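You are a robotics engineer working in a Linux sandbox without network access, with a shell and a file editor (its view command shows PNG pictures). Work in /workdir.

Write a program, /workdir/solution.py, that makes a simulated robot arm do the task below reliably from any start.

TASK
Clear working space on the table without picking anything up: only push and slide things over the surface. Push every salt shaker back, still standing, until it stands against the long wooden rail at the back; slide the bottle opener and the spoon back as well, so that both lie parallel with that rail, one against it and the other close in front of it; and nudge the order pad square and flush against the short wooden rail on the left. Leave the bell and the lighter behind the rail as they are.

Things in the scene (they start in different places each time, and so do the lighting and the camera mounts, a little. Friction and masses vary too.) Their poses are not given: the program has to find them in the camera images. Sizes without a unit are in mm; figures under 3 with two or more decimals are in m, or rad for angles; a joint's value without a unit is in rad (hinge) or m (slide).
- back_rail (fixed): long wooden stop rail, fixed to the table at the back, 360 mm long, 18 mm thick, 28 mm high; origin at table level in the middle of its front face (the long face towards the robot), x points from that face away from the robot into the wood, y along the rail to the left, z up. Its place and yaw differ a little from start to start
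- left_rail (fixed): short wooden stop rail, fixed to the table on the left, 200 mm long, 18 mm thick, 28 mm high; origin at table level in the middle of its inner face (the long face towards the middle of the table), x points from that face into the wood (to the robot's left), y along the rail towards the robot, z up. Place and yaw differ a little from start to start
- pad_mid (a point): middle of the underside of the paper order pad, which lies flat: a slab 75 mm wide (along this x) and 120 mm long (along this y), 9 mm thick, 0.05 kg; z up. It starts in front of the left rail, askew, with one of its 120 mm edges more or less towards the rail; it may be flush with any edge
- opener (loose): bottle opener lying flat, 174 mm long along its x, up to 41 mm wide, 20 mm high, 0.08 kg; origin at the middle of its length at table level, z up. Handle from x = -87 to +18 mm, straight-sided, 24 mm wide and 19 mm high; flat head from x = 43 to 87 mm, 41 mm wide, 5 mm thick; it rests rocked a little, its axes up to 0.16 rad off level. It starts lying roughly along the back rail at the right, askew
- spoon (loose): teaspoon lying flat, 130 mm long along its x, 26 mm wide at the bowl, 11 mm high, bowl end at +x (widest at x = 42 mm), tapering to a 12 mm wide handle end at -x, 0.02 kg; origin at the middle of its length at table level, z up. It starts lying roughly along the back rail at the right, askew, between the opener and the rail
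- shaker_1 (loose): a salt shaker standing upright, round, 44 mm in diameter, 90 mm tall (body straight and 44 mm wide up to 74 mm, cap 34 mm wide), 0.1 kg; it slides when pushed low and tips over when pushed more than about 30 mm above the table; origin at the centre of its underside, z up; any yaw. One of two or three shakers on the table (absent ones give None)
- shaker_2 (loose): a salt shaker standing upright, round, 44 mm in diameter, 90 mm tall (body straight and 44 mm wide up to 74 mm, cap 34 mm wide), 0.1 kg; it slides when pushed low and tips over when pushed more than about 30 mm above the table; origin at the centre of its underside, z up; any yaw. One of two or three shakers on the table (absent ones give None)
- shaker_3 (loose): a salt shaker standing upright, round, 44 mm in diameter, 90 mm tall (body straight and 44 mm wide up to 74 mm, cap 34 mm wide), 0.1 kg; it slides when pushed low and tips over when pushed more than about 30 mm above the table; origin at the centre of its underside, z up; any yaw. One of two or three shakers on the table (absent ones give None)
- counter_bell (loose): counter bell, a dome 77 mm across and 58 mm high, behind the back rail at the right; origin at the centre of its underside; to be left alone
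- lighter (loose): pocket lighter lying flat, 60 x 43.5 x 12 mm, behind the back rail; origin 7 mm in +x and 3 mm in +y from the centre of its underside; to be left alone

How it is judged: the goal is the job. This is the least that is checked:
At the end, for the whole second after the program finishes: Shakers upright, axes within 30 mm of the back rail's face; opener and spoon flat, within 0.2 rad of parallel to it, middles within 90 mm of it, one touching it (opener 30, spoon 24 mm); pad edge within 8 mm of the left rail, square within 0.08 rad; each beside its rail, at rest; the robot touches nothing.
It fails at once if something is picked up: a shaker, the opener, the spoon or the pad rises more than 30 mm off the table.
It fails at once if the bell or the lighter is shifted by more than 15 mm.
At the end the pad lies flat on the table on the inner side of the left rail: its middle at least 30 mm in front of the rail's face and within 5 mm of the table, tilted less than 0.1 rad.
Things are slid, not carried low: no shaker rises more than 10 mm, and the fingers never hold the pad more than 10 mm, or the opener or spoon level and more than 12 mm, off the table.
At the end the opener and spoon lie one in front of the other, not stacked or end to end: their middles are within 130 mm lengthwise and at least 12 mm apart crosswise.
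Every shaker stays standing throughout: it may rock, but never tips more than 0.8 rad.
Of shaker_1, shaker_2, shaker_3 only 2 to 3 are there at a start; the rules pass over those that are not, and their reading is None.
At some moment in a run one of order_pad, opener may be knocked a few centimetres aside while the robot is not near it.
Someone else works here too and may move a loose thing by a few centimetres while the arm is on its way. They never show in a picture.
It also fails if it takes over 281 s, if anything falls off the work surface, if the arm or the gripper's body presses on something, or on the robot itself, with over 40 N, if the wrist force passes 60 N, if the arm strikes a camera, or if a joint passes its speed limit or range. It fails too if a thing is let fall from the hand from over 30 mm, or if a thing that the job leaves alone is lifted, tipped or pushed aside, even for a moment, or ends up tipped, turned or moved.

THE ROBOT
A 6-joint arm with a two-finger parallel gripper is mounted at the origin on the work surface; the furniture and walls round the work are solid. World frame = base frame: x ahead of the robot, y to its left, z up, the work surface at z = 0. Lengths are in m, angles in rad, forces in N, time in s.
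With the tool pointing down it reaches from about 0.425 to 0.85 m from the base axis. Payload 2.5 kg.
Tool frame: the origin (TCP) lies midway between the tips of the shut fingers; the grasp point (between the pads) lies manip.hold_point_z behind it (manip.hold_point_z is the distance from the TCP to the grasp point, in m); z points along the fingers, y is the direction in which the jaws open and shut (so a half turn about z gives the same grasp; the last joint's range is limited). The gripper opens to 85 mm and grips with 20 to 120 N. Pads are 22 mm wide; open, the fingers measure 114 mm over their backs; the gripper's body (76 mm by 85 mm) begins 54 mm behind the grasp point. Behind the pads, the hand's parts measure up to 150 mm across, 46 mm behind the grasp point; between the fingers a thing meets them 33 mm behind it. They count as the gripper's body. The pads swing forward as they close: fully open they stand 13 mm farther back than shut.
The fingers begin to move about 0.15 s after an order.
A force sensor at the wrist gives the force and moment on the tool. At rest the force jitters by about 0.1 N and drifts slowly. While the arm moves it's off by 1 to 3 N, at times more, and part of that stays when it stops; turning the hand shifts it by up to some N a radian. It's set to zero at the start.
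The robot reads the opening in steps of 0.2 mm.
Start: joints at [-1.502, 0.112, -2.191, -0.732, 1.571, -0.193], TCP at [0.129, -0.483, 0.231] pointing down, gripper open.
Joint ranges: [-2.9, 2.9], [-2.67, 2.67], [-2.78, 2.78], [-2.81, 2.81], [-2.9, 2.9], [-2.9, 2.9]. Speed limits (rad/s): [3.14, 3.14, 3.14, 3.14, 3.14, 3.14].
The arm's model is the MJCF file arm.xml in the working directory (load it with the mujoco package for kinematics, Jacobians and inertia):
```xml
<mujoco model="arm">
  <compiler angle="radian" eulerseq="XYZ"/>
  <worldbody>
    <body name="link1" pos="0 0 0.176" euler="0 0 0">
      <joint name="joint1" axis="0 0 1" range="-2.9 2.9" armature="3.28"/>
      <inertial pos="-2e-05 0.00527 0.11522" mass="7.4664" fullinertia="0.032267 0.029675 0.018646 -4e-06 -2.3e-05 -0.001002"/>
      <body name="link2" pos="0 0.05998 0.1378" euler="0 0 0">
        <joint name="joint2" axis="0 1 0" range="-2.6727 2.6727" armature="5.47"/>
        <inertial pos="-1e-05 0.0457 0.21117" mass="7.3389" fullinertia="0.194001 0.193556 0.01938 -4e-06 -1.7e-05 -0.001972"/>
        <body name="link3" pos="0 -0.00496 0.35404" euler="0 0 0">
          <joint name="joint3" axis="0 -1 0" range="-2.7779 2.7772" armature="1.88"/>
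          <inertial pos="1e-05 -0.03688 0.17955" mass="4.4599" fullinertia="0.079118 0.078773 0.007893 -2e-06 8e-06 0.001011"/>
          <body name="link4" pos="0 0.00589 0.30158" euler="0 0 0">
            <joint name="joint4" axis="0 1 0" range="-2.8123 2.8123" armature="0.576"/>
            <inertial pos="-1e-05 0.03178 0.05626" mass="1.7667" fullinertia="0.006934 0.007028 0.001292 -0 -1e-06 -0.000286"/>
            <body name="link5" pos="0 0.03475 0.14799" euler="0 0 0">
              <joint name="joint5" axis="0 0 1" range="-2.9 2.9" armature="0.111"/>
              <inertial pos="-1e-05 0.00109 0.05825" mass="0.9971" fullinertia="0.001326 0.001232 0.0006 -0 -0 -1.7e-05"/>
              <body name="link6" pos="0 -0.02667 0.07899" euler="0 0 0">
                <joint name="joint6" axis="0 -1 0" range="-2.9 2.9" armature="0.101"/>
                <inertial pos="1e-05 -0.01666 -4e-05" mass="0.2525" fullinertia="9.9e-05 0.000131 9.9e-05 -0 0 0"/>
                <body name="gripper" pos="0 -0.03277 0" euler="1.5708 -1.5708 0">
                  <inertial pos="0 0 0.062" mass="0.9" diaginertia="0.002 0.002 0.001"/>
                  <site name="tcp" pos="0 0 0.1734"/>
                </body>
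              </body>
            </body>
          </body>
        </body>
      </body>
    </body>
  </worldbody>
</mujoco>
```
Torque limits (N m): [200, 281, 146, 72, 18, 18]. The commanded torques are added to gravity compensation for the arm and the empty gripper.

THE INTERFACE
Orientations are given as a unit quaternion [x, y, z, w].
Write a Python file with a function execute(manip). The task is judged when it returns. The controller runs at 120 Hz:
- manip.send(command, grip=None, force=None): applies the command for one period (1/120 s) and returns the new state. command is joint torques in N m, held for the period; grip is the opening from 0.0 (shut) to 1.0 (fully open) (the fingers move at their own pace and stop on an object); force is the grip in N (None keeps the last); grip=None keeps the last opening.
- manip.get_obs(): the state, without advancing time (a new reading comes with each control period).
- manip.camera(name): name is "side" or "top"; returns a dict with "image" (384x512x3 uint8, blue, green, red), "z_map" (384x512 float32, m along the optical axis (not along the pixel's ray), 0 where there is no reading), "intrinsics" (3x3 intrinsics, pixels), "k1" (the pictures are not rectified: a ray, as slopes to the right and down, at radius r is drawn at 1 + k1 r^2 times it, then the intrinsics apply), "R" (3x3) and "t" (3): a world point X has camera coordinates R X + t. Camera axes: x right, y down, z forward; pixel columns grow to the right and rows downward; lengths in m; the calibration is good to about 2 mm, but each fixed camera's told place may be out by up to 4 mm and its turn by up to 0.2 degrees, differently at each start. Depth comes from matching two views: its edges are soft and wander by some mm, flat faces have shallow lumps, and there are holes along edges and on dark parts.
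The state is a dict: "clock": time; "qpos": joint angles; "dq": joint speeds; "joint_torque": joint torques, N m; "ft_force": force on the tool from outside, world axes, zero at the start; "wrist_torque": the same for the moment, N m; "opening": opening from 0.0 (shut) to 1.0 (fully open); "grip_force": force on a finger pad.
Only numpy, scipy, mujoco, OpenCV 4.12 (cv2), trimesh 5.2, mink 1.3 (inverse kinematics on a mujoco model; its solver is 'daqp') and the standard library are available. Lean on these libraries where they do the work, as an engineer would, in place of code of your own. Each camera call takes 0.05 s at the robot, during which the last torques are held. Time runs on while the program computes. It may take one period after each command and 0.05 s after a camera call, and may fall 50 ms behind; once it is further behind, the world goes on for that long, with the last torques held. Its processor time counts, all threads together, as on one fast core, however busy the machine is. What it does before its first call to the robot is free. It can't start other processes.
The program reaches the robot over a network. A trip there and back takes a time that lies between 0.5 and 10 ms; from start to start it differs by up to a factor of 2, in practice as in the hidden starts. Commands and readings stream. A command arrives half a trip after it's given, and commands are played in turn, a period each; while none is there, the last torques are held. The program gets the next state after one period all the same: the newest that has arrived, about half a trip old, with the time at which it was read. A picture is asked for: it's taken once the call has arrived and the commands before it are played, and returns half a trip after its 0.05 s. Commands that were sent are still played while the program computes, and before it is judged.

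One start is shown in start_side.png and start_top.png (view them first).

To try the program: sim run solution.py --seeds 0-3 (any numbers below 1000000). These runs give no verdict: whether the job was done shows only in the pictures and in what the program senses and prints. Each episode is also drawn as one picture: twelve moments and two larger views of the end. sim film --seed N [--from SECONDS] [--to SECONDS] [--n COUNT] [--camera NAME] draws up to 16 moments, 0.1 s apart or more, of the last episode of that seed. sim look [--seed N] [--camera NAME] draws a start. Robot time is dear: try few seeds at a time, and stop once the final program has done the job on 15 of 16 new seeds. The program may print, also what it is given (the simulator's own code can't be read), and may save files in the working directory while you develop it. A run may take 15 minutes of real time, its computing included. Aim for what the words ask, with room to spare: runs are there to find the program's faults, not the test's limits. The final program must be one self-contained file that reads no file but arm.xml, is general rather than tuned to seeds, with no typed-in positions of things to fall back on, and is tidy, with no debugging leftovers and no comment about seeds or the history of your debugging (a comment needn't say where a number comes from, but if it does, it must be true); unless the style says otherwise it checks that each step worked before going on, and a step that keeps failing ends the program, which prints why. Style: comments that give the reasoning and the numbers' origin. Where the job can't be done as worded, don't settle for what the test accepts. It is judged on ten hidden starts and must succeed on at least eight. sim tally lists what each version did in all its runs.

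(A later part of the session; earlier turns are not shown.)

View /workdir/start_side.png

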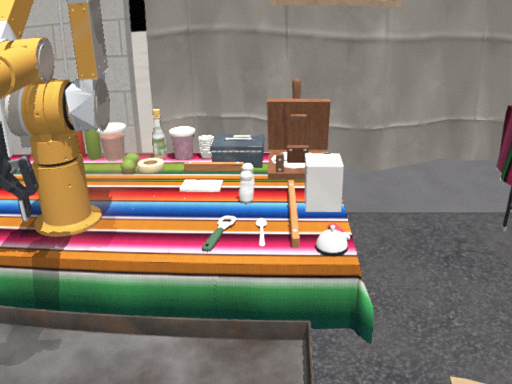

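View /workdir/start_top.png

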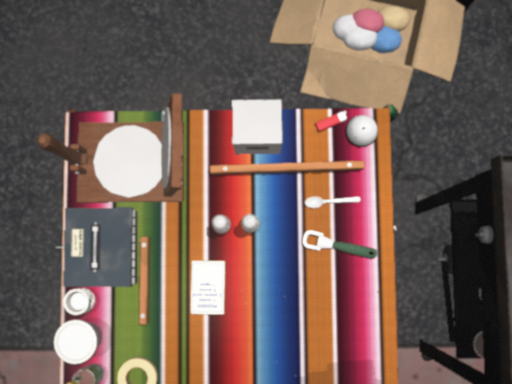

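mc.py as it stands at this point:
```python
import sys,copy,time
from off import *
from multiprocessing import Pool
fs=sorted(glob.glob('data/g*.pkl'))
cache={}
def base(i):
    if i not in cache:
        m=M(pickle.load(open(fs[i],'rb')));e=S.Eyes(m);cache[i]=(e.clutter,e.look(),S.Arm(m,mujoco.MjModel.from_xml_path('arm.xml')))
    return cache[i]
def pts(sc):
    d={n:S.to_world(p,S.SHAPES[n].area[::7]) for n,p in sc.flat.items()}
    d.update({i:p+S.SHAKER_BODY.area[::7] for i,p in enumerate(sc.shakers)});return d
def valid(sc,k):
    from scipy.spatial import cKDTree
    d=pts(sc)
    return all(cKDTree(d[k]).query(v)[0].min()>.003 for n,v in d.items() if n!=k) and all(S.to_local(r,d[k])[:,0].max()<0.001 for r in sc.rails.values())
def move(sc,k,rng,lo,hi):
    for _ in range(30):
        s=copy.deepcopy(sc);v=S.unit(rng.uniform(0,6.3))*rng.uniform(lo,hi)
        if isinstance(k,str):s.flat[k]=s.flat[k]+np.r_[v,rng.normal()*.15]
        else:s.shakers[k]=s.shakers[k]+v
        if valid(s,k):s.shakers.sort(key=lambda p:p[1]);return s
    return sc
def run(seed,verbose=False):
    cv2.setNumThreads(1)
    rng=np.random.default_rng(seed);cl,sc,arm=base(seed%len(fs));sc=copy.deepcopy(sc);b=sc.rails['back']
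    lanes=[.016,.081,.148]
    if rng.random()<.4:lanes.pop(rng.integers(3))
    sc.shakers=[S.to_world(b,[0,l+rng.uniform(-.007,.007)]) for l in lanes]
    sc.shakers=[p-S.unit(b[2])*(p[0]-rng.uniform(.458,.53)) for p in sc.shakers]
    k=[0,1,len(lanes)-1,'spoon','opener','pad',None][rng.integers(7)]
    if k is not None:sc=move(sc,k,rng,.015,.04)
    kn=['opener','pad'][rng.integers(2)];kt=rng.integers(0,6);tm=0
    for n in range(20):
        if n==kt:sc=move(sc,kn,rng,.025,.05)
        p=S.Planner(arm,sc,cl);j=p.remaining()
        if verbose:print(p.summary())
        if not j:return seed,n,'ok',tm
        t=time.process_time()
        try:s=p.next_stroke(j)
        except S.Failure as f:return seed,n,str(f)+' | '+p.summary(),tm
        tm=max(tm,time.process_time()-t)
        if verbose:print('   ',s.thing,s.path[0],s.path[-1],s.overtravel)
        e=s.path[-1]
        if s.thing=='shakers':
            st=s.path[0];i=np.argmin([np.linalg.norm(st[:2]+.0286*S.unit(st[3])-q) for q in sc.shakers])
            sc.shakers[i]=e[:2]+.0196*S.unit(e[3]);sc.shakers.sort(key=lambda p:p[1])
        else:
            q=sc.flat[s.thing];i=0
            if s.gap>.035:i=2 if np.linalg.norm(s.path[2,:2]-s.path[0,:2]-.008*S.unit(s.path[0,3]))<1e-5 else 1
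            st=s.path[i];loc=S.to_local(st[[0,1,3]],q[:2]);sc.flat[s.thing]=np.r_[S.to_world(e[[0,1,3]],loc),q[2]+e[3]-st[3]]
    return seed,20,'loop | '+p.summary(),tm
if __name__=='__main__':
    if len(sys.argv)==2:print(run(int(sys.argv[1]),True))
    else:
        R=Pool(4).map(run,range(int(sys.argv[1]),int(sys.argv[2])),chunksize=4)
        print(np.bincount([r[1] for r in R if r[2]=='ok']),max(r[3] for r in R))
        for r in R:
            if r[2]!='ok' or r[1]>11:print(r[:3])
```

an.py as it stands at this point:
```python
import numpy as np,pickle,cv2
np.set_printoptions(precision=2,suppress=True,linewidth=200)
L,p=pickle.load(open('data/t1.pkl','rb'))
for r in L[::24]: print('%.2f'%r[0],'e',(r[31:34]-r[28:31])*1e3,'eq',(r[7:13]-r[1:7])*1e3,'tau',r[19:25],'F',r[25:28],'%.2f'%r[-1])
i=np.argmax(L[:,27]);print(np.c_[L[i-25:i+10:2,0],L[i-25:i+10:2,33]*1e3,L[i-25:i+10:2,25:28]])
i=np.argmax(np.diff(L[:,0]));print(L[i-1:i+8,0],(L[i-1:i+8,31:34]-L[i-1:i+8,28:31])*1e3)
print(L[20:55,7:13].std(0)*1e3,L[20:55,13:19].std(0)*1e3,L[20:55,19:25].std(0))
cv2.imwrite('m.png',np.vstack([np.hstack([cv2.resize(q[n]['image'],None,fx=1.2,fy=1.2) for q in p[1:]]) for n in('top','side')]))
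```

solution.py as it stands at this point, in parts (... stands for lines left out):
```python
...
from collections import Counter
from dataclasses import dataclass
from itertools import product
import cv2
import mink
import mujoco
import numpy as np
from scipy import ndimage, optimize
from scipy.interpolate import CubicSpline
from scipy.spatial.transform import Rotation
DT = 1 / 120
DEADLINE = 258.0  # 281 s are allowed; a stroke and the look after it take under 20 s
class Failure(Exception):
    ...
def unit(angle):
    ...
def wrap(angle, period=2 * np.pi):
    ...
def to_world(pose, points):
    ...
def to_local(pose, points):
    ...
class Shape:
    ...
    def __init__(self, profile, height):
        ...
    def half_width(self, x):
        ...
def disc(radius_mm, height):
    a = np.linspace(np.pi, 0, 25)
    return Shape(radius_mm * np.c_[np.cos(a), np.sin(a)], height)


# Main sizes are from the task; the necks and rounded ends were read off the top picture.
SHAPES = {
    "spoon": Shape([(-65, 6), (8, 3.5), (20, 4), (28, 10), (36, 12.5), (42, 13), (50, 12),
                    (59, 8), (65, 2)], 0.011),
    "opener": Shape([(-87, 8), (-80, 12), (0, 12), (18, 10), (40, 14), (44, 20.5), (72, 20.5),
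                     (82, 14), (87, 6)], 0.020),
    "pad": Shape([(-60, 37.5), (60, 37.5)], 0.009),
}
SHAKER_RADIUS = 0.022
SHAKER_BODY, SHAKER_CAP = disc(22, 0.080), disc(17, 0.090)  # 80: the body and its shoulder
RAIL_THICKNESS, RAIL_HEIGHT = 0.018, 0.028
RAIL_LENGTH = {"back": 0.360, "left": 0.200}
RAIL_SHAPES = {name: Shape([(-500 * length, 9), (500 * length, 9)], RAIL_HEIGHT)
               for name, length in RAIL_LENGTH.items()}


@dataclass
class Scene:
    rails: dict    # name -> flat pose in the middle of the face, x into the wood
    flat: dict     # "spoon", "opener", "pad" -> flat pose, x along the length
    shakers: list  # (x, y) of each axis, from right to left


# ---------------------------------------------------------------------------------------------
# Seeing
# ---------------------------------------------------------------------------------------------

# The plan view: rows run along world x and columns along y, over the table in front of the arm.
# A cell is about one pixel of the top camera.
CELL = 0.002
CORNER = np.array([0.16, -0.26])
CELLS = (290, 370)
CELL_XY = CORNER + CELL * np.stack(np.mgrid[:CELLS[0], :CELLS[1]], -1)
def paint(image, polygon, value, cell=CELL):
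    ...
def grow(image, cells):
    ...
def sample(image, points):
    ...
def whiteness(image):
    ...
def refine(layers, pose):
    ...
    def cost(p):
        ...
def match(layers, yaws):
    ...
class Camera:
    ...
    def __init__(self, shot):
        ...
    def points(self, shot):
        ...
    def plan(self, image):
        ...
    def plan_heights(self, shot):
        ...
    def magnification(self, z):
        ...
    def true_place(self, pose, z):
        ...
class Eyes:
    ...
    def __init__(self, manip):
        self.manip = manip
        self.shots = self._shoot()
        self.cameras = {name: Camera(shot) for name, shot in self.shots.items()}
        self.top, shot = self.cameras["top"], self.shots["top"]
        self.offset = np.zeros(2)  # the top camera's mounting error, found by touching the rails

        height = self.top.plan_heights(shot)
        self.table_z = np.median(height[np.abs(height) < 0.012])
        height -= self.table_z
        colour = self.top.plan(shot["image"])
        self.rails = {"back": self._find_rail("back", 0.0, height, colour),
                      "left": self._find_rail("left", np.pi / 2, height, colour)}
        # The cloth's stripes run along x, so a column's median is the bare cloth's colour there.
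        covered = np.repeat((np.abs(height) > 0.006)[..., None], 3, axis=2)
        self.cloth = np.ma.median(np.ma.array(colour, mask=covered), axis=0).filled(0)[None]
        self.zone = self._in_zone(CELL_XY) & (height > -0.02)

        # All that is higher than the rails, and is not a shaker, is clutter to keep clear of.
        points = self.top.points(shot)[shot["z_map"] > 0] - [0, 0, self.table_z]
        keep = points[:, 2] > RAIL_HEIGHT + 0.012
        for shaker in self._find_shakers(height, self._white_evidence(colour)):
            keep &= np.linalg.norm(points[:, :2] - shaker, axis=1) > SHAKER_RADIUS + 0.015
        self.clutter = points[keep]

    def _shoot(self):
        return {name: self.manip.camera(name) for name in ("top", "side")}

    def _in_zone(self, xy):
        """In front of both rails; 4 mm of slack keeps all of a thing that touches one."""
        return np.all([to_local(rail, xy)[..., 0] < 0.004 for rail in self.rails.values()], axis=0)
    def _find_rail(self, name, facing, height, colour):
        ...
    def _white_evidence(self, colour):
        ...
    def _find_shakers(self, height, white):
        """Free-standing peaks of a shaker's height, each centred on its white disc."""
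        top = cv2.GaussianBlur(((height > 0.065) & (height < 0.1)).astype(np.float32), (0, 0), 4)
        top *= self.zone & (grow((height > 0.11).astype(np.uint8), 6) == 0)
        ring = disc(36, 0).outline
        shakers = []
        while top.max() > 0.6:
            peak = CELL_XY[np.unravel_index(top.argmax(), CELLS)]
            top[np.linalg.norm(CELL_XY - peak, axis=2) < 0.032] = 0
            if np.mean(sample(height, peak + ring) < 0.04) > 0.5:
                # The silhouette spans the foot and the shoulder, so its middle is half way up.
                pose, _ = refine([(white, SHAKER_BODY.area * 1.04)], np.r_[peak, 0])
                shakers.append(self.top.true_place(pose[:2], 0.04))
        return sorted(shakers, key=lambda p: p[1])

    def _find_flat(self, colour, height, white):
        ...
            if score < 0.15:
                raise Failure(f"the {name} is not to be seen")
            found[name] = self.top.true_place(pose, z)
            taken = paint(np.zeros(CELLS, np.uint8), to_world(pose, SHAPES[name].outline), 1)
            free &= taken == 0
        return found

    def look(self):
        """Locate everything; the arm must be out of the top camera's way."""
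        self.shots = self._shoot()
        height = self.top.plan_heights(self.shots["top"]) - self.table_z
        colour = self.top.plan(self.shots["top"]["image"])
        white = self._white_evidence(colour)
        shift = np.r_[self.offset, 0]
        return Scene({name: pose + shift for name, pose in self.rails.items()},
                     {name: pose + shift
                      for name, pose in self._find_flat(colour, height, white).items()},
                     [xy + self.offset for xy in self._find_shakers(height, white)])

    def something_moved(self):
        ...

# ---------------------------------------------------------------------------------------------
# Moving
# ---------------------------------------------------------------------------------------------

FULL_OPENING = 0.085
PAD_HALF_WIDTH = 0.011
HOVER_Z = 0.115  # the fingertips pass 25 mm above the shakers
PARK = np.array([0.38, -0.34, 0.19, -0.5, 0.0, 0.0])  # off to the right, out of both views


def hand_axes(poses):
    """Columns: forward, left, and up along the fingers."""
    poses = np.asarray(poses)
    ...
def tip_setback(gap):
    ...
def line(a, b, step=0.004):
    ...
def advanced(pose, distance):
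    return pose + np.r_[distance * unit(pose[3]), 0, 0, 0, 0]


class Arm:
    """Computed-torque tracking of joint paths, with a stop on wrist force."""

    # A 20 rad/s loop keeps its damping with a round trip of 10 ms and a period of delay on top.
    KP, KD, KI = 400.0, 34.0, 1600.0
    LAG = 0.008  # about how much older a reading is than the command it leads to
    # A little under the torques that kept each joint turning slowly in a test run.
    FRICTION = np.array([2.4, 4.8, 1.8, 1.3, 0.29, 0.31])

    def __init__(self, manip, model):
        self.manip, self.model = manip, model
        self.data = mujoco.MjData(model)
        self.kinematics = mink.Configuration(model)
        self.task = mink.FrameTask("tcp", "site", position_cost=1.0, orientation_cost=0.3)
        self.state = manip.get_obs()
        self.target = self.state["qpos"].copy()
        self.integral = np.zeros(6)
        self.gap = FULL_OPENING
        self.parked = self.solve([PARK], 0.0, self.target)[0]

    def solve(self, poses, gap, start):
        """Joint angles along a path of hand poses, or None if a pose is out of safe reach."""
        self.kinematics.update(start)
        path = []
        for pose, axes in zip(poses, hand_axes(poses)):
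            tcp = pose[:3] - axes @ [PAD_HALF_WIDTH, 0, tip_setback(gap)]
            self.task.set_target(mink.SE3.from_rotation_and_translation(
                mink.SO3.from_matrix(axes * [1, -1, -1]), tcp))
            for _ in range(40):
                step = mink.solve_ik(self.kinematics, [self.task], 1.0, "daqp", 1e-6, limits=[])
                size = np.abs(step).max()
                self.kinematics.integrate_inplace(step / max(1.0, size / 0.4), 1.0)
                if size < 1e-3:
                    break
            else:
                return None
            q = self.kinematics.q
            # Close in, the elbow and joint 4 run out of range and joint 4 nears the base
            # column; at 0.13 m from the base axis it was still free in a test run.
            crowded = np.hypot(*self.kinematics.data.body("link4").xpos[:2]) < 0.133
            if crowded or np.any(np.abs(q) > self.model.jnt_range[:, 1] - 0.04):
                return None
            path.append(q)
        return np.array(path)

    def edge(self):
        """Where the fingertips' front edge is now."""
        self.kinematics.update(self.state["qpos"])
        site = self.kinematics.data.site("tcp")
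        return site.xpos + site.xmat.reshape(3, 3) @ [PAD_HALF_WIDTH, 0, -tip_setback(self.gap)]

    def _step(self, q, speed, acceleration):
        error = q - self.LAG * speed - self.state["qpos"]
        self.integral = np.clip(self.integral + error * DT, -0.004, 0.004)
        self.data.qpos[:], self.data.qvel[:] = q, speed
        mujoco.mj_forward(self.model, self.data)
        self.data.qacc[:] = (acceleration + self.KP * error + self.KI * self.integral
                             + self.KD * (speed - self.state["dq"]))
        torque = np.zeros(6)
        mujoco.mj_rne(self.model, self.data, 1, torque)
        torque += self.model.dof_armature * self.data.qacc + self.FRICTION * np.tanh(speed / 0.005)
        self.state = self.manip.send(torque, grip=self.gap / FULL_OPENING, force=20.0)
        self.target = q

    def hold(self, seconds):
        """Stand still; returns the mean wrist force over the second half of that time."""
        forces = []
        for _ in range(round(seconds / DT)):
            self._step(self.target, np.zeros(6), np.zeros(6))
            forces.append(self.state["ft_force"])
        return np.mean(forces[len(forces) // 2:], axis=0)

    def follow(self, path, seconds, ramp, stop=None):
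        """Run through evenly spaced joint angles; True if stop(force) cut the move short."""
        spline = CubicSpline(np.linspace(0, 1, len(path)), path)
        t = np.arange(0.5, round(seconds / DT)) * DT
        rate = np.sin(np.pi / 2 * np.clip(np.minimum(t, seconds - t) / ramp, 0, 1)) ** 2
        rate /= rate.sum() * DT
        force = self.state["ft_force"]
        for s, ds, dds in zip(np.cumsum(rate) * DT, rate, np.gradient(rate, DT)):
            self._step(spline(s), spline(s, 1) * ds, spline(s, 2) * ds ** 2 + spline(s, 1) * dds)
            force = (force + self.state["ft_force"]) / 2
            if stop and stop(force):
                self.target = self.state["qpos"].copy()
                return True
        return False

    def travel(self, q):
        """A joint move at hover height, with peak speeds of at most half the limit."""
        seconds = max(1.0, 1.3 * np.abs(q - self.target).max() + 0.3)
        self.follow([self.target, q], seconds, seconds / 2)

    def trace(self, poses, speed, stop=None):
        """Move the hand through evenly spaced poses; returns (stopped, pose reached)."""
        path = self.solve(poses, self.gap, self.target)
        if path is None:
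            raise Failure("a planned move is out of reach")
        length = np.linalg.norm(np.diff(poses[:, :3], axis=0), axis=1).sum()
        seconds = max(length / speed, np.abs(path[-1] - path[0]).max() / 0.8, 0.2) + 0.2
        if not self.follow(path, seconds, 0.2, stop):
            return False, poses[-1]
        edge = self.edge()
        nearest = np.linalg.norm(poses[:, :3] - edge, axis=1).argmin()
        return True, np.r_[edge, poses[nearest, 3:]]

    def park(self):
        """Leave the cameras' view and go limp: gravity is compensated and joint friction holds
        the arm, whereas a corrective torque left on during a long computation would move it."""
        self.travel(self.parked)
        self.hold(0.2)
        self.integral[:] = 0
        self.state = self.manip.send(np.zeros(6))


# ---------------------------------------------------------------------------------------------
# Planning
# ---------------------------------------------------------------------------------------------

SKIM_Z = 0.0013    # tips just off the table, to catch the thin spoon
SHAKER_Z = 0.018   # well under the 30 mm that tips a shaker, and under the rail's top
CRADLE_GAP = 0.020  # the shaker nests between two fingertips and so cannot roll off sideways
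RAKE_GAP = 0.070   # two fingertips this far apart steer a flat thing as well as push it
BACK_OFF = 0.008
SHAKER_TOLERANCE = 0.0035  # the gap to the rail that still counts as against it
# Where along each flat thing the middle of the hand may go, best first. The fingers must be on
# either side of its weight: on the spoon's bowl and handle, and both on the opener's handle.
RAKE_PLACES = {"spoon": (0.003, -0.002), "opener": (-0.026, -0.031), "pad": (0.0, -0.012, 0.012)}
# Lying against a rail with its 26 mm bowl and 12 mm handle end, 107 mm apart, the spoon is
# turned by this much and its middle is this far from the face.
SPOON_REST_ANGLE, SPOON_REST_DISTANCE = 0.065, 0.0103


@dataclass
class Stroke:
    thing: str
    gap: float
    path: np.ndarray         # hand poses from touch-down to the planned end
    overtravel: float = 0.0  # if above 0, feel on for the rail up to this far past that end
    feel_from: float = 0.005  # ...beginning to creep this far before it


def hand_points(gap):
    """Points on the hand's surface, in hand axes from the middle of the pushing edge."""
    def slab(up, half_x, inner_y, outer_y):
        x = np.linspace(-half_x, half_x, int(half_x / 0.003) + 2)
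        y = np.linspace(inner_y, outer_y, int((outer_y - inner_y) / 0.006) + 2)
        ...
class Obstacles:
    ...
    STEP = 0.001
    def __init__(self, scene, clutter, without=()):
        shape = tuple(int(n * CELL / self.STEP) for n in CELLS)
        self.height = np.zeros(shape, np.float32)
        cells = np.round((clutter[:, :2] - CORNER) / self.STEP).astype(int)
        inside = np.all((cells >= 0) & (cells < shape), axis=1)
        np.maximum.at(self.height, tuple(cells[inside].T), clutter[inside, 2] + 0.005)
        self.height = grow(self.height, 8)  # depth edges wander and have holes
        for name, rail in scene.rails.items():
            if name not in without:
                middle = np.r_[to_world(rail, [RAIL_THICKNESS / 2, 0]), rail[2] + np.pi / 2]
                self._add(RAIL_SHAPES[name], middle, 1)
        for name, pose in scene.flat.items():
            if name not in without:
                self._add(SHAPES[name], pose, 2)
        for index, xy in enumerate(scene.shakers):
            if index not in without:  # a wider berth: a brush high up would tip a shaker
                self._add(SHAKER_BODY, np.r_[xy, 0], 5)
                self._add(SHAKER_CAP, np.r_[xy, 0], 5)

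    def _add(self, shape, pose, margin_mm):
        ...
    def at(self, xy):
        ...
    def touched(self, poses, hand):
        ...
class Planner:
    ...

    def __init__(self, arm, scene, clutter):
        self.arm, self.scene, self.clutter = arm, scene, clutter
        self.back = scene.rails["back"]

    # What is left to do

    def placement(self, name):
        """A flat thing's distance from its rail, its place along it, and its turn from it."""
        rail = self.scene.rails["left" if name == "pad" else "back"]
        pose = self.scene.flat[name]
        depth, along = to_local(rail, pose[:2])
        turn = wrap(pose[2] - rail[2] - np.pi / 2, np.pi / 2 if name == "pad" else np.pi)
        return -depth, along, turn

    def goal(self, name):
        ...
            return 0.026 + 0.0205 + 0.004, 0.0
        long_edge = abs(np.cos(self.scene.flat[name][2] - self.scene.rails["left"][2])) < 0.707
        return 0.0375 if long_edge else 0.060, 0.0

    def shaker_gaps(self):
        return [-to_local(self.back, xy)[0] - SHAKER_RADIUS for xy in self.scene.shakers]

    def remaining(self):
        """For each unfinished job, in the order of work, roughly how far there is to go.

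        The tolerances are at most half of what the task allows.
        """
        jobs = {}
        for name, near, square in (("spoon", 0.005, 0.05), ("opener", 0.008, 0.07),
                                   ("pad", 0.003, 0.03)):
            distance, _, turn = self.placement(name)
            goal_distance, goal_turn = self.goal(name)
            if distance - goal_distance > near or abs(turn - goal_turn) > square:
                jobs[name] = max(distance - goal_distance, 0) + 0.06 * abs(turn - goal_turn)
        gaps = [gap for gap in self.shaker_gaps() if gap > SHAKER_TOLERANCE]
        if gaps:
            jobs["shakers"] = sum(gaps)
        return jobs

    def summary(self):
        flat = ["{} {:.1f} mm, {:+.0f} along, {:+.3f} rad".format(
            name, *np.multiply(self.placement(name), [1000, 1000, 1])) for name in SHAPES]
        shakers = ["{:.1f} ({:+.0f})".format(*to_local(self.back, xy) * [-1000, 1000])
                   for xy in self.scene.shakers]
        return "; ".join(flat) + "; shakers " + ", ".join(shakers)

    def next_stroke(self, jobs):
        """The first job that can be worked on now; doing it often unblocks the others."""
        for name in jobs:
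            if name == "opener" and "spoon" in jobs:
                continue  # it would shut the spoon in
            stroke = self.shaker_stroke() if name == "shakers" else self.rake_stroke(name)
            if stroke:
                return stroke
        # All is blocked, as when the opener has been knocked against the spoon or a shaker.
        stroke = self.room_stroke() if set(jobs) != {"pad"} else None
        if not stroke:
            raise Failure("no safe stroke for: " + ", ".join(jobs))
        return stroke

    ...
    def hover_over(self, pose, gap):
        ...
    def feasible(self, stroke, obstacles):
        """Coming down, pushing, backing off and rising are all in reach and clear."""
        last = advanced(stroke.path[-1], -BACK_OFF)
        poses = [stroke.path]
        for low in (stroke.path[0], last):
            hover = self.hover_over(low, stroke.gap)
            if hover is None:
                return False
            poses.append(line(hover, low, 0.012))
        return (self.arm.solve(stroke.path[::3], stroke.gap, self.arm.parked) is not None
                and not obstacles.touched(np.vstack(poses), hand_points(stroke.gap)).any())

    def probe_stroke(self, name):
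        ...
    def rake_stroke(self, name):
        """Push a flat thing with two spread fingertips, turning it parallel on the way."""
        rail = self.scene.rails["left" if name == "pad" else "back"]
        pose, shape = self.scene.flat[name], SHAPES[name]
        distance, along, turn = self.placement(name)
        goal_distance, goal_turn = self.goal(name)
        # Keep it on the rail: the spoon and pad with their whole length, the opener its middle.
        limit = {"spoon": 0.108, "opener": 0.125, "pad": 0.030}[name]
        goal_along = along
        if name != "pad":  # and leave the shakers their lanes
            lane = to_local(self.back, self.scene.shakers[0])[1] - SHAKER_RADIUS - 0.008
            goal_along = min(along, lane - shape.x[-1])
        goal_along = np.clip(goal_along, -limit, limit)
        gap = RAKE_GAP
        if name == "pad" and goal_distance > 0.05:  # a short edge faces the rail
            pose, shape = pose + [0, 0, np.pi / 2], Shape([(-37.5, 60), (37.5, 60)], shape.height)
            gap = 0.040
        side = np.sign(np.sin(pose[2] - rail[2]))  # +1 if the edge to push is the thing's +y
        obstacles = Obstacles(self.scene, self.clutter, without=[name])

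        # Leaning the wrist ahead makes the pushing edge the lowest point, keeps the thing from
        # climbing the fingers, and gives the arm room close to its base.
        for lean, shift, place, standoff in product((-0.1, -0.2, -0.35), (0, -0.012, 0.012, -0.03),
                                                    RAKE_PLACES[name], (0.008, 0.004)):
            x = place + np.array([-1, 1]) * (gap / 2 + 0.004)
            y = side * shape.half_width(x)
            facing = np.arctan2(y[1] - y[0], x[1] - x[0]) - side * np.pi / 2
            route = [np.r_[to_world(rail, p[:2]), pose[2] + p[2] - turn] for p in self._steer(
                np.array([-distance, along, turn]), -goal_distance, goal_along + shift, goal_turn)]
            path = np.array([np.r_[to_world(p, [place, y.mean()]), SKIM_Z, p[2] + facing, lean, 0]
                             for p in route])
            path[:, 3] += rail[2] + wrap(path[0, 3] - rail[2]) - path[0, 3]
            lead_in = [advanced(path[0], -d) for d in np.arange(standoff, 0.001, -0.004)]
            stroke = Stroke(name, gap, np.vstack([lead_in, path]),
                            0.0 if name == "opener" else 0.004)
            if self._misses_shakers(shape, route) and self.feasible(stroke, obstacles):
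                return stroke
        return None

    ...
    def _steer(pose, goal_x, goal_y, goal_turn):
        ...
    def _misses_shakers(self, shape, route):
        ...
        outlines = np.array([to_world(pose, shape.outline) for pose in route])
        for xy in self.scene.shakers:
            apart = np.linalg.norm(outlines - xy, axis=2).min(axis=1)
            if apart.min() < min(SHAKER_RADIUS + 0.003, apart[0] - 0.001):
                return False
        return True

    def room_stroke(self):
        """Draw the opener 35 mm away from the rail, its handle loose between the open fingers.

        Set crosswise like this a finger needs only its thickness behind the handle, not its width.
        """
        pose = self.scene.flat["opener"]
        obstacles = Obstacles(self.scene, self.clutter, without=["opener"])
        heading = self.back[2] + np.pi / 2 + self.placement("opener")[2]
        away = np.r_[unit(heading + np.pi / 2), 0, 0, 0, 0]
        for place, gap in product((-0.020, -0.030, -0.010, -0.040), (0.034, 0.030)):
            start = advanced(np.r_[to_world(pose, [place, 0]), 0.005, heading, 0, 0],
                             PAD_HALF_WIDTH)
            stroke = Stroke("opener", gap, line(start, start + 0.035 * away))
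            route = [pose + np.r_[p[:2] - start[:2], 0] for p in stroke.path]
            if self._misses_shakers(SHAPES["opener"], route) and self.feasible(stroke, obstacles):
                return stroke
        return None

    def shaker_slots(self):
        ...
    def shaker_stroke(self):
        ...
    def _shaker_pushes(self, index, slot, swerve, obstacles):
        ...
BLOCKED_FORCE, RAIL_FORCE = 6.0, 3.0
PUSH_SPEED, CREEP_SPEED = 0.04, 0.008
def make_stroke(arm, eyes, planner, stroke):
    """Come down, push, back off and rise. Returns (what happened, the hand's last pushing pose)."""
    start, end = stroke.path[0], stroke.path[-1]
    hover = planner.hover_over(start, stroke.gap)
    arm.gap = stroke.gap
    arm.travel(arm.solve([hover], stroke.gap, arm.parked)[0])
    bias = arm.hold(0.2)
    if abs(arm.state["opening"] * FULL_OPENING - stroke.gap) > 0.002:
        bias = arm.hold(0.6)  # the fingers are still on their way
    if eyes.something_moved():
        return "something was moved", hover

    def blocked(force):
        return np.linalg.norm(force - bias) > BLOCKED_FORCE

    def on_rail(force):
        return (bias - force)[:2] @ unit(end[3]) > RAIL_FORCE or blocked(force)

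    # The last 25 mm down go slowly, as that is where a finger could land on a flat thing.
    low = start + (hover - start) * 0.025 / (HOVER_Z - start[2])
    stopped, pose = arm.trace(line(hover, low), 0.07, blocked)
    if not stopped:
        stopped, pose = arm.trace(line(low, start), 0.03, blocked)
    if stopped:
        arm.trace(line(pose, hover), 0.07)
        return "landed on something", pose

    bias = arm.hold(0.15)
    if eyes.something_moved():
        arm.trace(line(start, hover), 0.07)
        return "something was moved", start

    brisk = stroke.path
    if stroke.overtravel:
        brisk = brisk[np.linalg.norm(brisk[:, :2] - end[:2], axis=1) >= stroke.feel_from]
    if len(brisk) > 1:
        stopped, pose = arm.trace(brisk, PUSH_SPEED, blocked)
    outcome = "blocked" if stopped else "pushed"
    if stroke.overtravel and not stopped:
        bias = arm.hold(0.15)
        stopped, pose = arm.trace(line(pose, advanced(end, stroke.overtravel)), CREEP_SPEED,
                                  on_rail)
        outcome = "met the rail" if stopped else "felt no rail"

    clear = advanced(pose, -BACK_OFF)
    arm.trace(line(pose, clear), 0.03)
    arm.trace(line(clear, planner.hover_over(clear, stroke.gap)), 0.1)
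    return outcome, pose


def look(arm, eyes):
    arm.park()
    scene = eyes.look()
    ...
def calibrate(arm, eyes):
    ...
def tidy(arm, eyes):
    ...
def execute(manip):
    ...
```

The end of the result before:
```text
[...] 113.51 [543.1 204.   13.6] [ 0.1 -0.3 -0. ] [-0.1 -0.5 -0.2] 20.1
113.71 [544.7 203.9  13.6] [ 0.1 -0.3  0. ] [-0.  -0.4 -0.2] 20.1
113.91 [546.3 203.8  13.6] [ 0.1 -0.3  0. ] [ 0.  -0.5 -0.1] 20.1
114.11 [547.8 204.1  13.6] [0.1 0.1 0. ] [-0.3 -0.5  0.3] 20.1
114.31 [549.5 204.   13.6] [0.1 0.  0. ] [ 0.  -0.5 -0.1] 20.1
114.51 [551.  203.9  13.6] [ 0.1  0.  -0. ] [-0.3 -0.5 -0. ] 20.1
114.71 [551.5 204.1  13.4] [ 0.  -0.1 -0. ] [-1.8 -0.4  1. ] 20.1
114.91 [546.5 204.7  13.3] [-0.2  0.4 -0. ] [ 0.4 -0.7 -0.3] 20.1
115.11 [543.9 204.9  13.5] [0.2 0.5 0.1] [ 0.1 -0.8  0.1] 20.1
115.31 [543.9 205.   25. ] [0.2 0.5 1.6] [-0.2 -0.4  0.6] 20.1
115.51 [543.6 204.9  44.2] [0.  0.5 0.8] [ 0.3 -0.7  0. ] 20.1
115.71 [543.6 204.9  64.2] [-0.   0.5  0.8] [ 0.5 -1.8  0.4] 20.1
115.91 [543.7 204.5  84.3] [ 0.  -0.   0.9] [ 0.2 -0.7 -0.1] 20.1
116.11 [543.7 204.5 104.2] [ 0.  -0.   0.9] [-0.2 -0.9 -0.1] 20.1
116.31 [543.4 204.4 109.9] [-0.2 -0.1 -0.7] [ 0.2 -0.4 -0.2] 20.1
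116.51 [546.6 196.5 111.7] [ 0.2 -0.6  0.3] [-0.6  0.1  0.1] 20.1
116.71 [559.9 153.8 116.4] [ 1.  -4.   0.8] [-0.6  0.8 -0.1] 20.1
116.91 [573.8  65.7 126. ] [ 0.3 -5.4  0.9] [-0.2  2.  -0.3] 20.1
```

```bash
cd /workdir; rm data/r14*; python - <<'E'
s=open('solution.py').read()
def rep(a,b):
    global s
    assert s.count(a)==1,(s.count(a),a); s=s.replace(a,b)
# clutter
rep('''        # All that is higher than the rails, and is not a shaker, is clutter to keep clear of.
        points = self.top.points(shot)[shot["z_map"] > 0] - [0, 0, self.table_z]
        keep = points[:, 2] > RAIL_HEIGHT + 0.012
        for shaker in self._find_shakers(height, self._white_evidence(colour)):
            keep &= np.linalg.norm(points[:, :2] - shaker, axis=1) > SHAKER_RADIUS + 0.015
        self.clutter = points[keep]

''','''        self.clutter = self._find_clutter(shot, self._locate())

''')
rep('''(height > -0.02)

        self.clutter''','''(height > -0.02)
        self.clutter''')
rep('''    def look(self):
        """Locate everything; the arm must be out of the top camera's way."""
        self.shots = self._shoot()
        height''','''    def _find_clutter(self, shot, scene):
        """Points on whatever stands clearly above the depth noise and is no known thing."""
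        known = np.zeros(CELLS, np.float32)  # the height up to which a point is accounted for
        for shape, pose in scene.footprints().values():
            layer = paint(np.zeros_like(known), to_world(pose, shape.outline), shape.height + 0.015)
            known = np.maximum(known, grow(layer, 7))  # soft edges spread a thing by some mm
        points = self.top.points(shot)[shot["z_map"] > 0] - [0, 0, self.table_z]
        points = points[points[:, 2] > 0.02]
        return points[points[:, 2] > sample(known, points[:, :2])]

    def look(self):
        """Locate everything; the arm must be out of the top camera's way."""
        self.shots = self._shoot()
        return self._locate()

    def _locate(self):
        height''')
rep('''    shakers: list  # (x, y) of each axis, from right to left
''','''    shakers: list  # (x, y) of each axis, from right to left

    def footprints(self):
        """(shape, pose) of everything, by name or, for a shaker, by index."""
        things = {name: (RAIL_SHAPES[name],
                         np.r_[to_world(rail, [RAIL_THICKNESS / 2, 0]), rail[2] + np.pi / 2])
                  for name, rail in self.rails.items()}
        things.update({name: (SHAPES[name], pose) for name, pose in self.flat.items()})
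        things.update({index: (SHAKER, np.r_[xy, 0]) for index, xy in enumerate(self.shakers)})
        return things
''')
rep('''SHAKER_BODY, SHAKER_CAP = disc(22, 0.080), disc(17, 0.090)  # 80: the body and its shoulder
''','''SHAKER = disc(22, 0.090)
SHAKER_BODY, SHAKER_CAP = disc(22, 0.080), disc(17, 0.090)  # 80: the body and its shoulder
''')
rep("SHAKER_BODY.area * 1.04","SHAKER.area * 1.04")
a=s.index("        for name, rail in scene.rails.items():\n            if name not in without");b=s.index("    def _add(")
s=s[:a]+'''        for name, (shape, pose) in scene.footprints().items():
            if name in without:
                continue
            if shape is SHAKER:  # a wider berth: a brush high up would tip it
                self._add(SHAKER_BODY, pose, 5)
                self._add(SHAKER_CAP, pose, 5)
            else:
                self._add(shape, pose, 1 if name in scene.rails else 2)

'''+s[b:]
rep('''        shape = tuple(int(n * CELL / self.STEP) for n in CELLS)
        self.height = np.zeros(shape, np.float32)''','''        size = tuple(round(n * CELL / self.STEP) for n in CELLS)
        self.height = np.zeros(size, np.float32)''')
rep("(cells < shape)","(cells < size)")
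# strokes
rep('''BACK_OFF = 0.008
''','')
rep('''# Lying against a rail''','''# How far from the rail's middle each may end: the spoon and the pad with their whole length on
# it, the longer opener level with the spoon.
ALONG_LIMIT = {"spoon": 0.108, "opener": 0.125, "pad": 0.030}
# Lying against a rail''')
rep('''    feel_from: float = 0.005  # ...beginning to creep this far before it
''','''    feel_from: float = 0.005  # ...beginning to creep this far before it
    back_off: float = 0.008  # so as not to drag the thing up when rising

    def released(self, pose):
        """The pose to back off to from where the push ended."""
        course = self.path[-1, :2] - self.path[-2, :2]
        return pose - np.r_[self.back_off * course / np.linalg.norm(course), 0, 0, 0, 0]
''')
rep("last = advanced(stroke.path[-1], -BACK_OFF)","last = stroke.released(stroke.path[-1])")
rep('''    clear = advanced(pose, -BACK_OFF)
    arm.trace(line(pose, clear), 0.03)
    arm.trace(line(clear, planner.hover_over(clear, stroke.gap)), 0.1)
''','''    clear = stroke.released(pose)
    arm.trace(line(pose, clear), 0.03)
    above = planner.hover_over(clear, stroke.gap)
    arm.trace(line(clear, hover if above is None else above), 0.1)
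''')
rep('''        # Keep it on the rail: the spoon and pad with their whole length, the opener its middle.
        limit = {"spoon": 0.108, "opener": 0.125, "pad": 0.030}[name]
''','')
rep("# and leave the shakers their lanes","# leave the shakers their lanes")
rep("np.clip(goal_along, -limit, limit)","np.clip(goal_along, -ALONG_LIMIT[name], ALONG_LIMIT[name])")
rep('''line(start, start + 0.035 * away))''','''line(start, start + 0.035 * away), back_off=0.003)''')
a=s.index("    def remaining(self):");b=s.index("        gaps = [gap for gap")
s=s[:a]+'''    def misfit(self, name):
        """How far a flat thing has to go to lie back and parallel; 0 if it does."""
        near, square = FLAT_TOLERANCE[name]
        distance, _, turn = self.placement(name)
        goal_distance, goal_turn = self.goal(name)
        if distance - goal_distance <= near and abs(turn - goal_turn) <= square:
            return 0.0
        return max(distance - goal_distance, 0) + 0.06 * abs(turn - goal_turn)

    def overhang(self, name):
        """How far the opener or the pad has been knocked towards its rail's end, if over 20 mm."""
        excess = abs(self.placement(name)[1]) - ALONG_LIMIT[name]
        return excess if name != "spoon" and excess > 0.02 else 0.0

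    def remaining(self):
        """For each unfinished job, in the order of work, roughly how far there is to go."""
        jobs = {name: self.misfit(name) + self.overhang(name) for name in SHAPES}
        apart = self.placement("opener")[0] - self.placement("spoon")[0]
        if apart < 0.022:  # nearer than the bowl and the handle can lie side by side
            jobs["opener"] += 0.022 - apart
        jobs["shakers"] = sum(gap for gap in self.shaker_gaps() if gap > SHAKER_TOLERANCE)
        return {name: distance for name, distance in jobs.items() if distance > 0}

'''+s[s.index("    def summary(self):"):]
rep('''SHAKER_TOLERANCE = 0.0035  # the gap to the rail that still counts as against it
''','''# What counts as in place, well inside what the task allows and above the 1 mm and 0.02 rad by
# which looks differ: a shaker's gap to the rail, and a flat thing's extra distance and turn.
SHAKER_TOLERANCE = 0.0035
FLAT_TOLERANCE = {"spoon": (0.005, 0.05), "opener": (0.008, 0.07), "pad": (0.003, 0.03)}
''')
rep('''            stroke = self.shaker_stroke() if name == "shakers" else self.rake_stroke(name)
''','''            if name == "shakers":
                stroke = self.shaker_stroke()
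            elif self.misfit(name):
                stroke = self.rake_stroke(name)
            else:
                stroke = self.end_stroke(name) if self.overhang(name) else None
''')
rep('''    def room_stroke(self):''','''    def end_stroke(self, name):
        """Push a flat thing on its end, back along the rail that it already lies parallel to."""
        rail, pose, shape = self.rail_of(name), self.scene.flat[name], SHAPES[name]
        _, along, turn = self.placement(name)
        heading = rail[2] - np.sign(along) * np.pi / 2
        to_end = np.max(to_local(np.r_[pose[:2], heading + np.pi], to_world(pose, shape.outline)),
                        axis=0)[0]
        obstacles = Obstacles(self.scene, self.clutter, without=[name])
        for gap, lean in product((0.03, 0.02) if name == "pad" else (0.008,), (-0.1, -0.2, -0.35)):
            touch = advanced(np.r_[pose[:2], SKIM_Z, heading, lean, 0], -to_end)
            path = line(advanced(touch, -0.008), advanced(touch, self.overhang(name)))
            stroke = Stroke(name, gap, path)
            route = [pose + np.r_[p[:2] - touch[:2], 0] for p in path[2:]]
            if self._misses_shakers(shape, route) and self.feasible(stroke, obstacles):
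                return stroke
        return None

    def room_stroke(self):''')
rep("        _, along, turn = self.placement(name)\n        heading = rail[2] - np.sign(along) * np.pi / 2","        heading = rail[2] - np.sign(self.placement(name)[1]) * np.pi / 2")
s=s.replace('''        rail = self.scene.rails["left" if name == "pad" else "back"]
''','''        rail = self.rail_of(name)
''')
rep('''    def placement(self, name):''','''    def rail_of(self, name):
        return self.scene.rails["left" if name == "pad" else "back"]

    def placement(self, name):''')
rep("HOVER_Z = 0.115  # the fingertips pass 25 mm above the shakers","HOVER_Z = 0.120  # even tilted and rolled, the fingertips pass over the 90 mm shakers")
open('solution.py','w').write(s)

m=open('mc.py').read()
m=m.replace("if s.gap>.035:i=2","if s.path[0,2]<.002:i=2")
m=m.replace("        e=s.path[-1]\n","""        e=s.path[-1]
        ob=S.Obstacles(sc,cl);
        for low in (s.path[0],s.released(e)):
            q=arm.solve([p.hover_over(low,s.gap)],s.gap,arm.parked)[0];H=S.hand_points(s.gap)
            for u in np.linspace(0,1,25):
                arm.kinematics.update(q*u+arm.parked*(1-u));st=arm.kinematics.data.site('tcp');R=st.xmat.reshape(3,3)*[1,-1,-1]
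                P=(H+[.011,0,S.tip_setback(s.gap)])@R.T+st.xpos;c=(P[:,2]-ob.at(P[:,:2])).min()
                if c<.005:print('transit',seed,s.thing,u,c)
""")
open('mc.py','w').write(m)
E
export OMP_NUM_THREADS=1 OPENBLAS_NUM_THREADS=1; time python mc.py 0 400; python - <<'E'
import pickle,numpy as np,mujoco
m=mujoco.MjModel.from_xml_path('arm.xml');d=mujoco.MjData(m)
for f,sl in (('data/t1.pkl',slice(7,13)),('data/r13_1540.pkl',slice(1,7))):
    Q=pickle.load(open(f,'rb'))[0][:,sl];r=[]
    for q in Q:d.qpos[:]=q;mujoco.mj_kinematics(m,d);r.append(np.hypot(*d.body('link4').xpos[:2]))
    print(min(r),Q.min(0),Q.max(0))
E
```

```text
[  0   0   0   0   0  54  92 102  79  35  16   5   1   2   1] 1.2416780400000036
(0, 7, 'no safe stroke for: pad | spoon 10.3 mm, -108 along, +0.065 rad; opener 50.5 mm, -120 along, +0.000 rad; pad 37.5 mm, -68 along, +0.000 rad; shakers 22.0 (+12), 22.0 (+76), 22.0 (+141)')
(12, 6, 'no safe stroke for: pad | spoon 10.3 mm, -108 along, +0.065 rad; opener 50.5 mm, -120 along, +0.000 rad; pad 37.5 mm, -67 along, +0.000 rad; shakers 22.0 (+12), 22.0 (+77)')
(63, 14, 'ok')
(76, 13, 'ok')
(103, 6, 'no safe stroke for: pad | spoon 10.3 mm, -108 along, +0.065 rad; opener 50.5 mm, -125 along, +0.000 rad; pad 37.5 mm, -51 along, -0.000 rad; shakers 22.0 (+77), 22.0 (+158)')
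(126, 6, 'no safe stroke for: pad | spoon 10.3 mm, -108 along, +0.065 rad; opener 50.5 mm, -118 along, +0.000 rad; pad 37.5 mm, -54 along, +0.000 rad; shakers 22.0 (+75), 22.0 (+155)')
(127, 5, 'no safe stroke for: pad | spoon 10.3 mm, -108 along, +0.065 rad; opener 50.5 mm, -125 along, +0.000 rad; pad 37.5 mm, -51 along, +0.000 rad; shakers 22.0 (+13), 22.0 (+145)')
(156, 5, 'no safe stroke for: pad | spoon 10.3 mm, -108 along, +0.065 rad; opener 50.5 mm, -120 along, +0.000 rad; pad 37.5 mm, -51 along, +0.000 rad; shakers 22.0 (+62), 22.0 (+142)')
(165, 8, 'no safe stroke for: pad | spoon 10.3 mm, -116 along, +0.065 rad; opener 50.5 mm, -125 along, +0.000 rad; pad 33.1 mm, -51 along, +0.000 rad; shakers 22.0 (+17), 22.0 (+85), 22.0 (+154)')
(226, 12, 'ok')
(234, 8, 'no safe stroke for: opener | spoon 10.3 mm, -108 along, +0.065 rad; opener 28.7 mm, -136 along, +0.000 rad; pad 37.5 mm, -23 along, +0.000 rad; shakers 22.0 (+15), 22.0 (+83), 22.0 (+147)')
(273, 6, 'no safe stroke for: pad | spoon 10.3 mm, -116 along, +0.065 rad; opener 50.5 mm, -125 along, +0.000 rad; pad 37.5 mm, -62 along, +0.000 rad; shakers 22.0 (+18), 22.0 (+153)')
(299, 8, 'no safe stroke for: opener | spoon 10.3 mm, -108 along, +0.065 rad; opener 20.8 mm, -121 along, +0.000 rad; pad 37.5 mm, +14 along, +0.000 rad; shakers 22.0 (+13), 22.0 (+77), 22.0 (+151)')
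(325, 13, 'ok')
(348, 6, 'no safe stroke for: pad | spoon 10.3 mm, -108 along, +0.065 rad; opener 50.5 mm, -125 along, +0.000 rad; pad 37.5 mm, -65 along, +0.000 rad; shakers 22.0 (+15), 22.0 (+150)')
(367, 5, 'no safe stroke for: pad | spoon 10.3 mm, -108 along, +0.065 rad; opener 50.5 mm, -125 along, +0.000 rad; pad 36.9 mm, -63 along, -0.004 rad; shakers 22.0 (+84), 22.0 (+149)')
(391, 6, 'no safe stroke for: pad | spoon 10.3 mm, -108 along, +0.065 rad; opener 50.5 mm, -125 along, +0.000 rad; pad 37.5 mm, -59 along, -0.000 rad; shakers 22.0 (+82), 22.0 (+152)')
0.13609020100434113 [-1.50153101  0.11626511 -2.63567832 -2.74079613  1.56568627 -0.1925366 ] [-0.03451987  1.42483612 -2.19830611 -0.72683296  1.58499698 -0.03434923]
0.13762424497604753 [-1.5015255   0.11631794 -2.73455366 -2.73919004  1.43505615 -1.54815543] [ 0.6827754   1.44165858 -2.0107006  -0.72687371  1.9627188   0.31122654]

real	1m38.428s
user	6m23.272s
sys	0m1.638s
```

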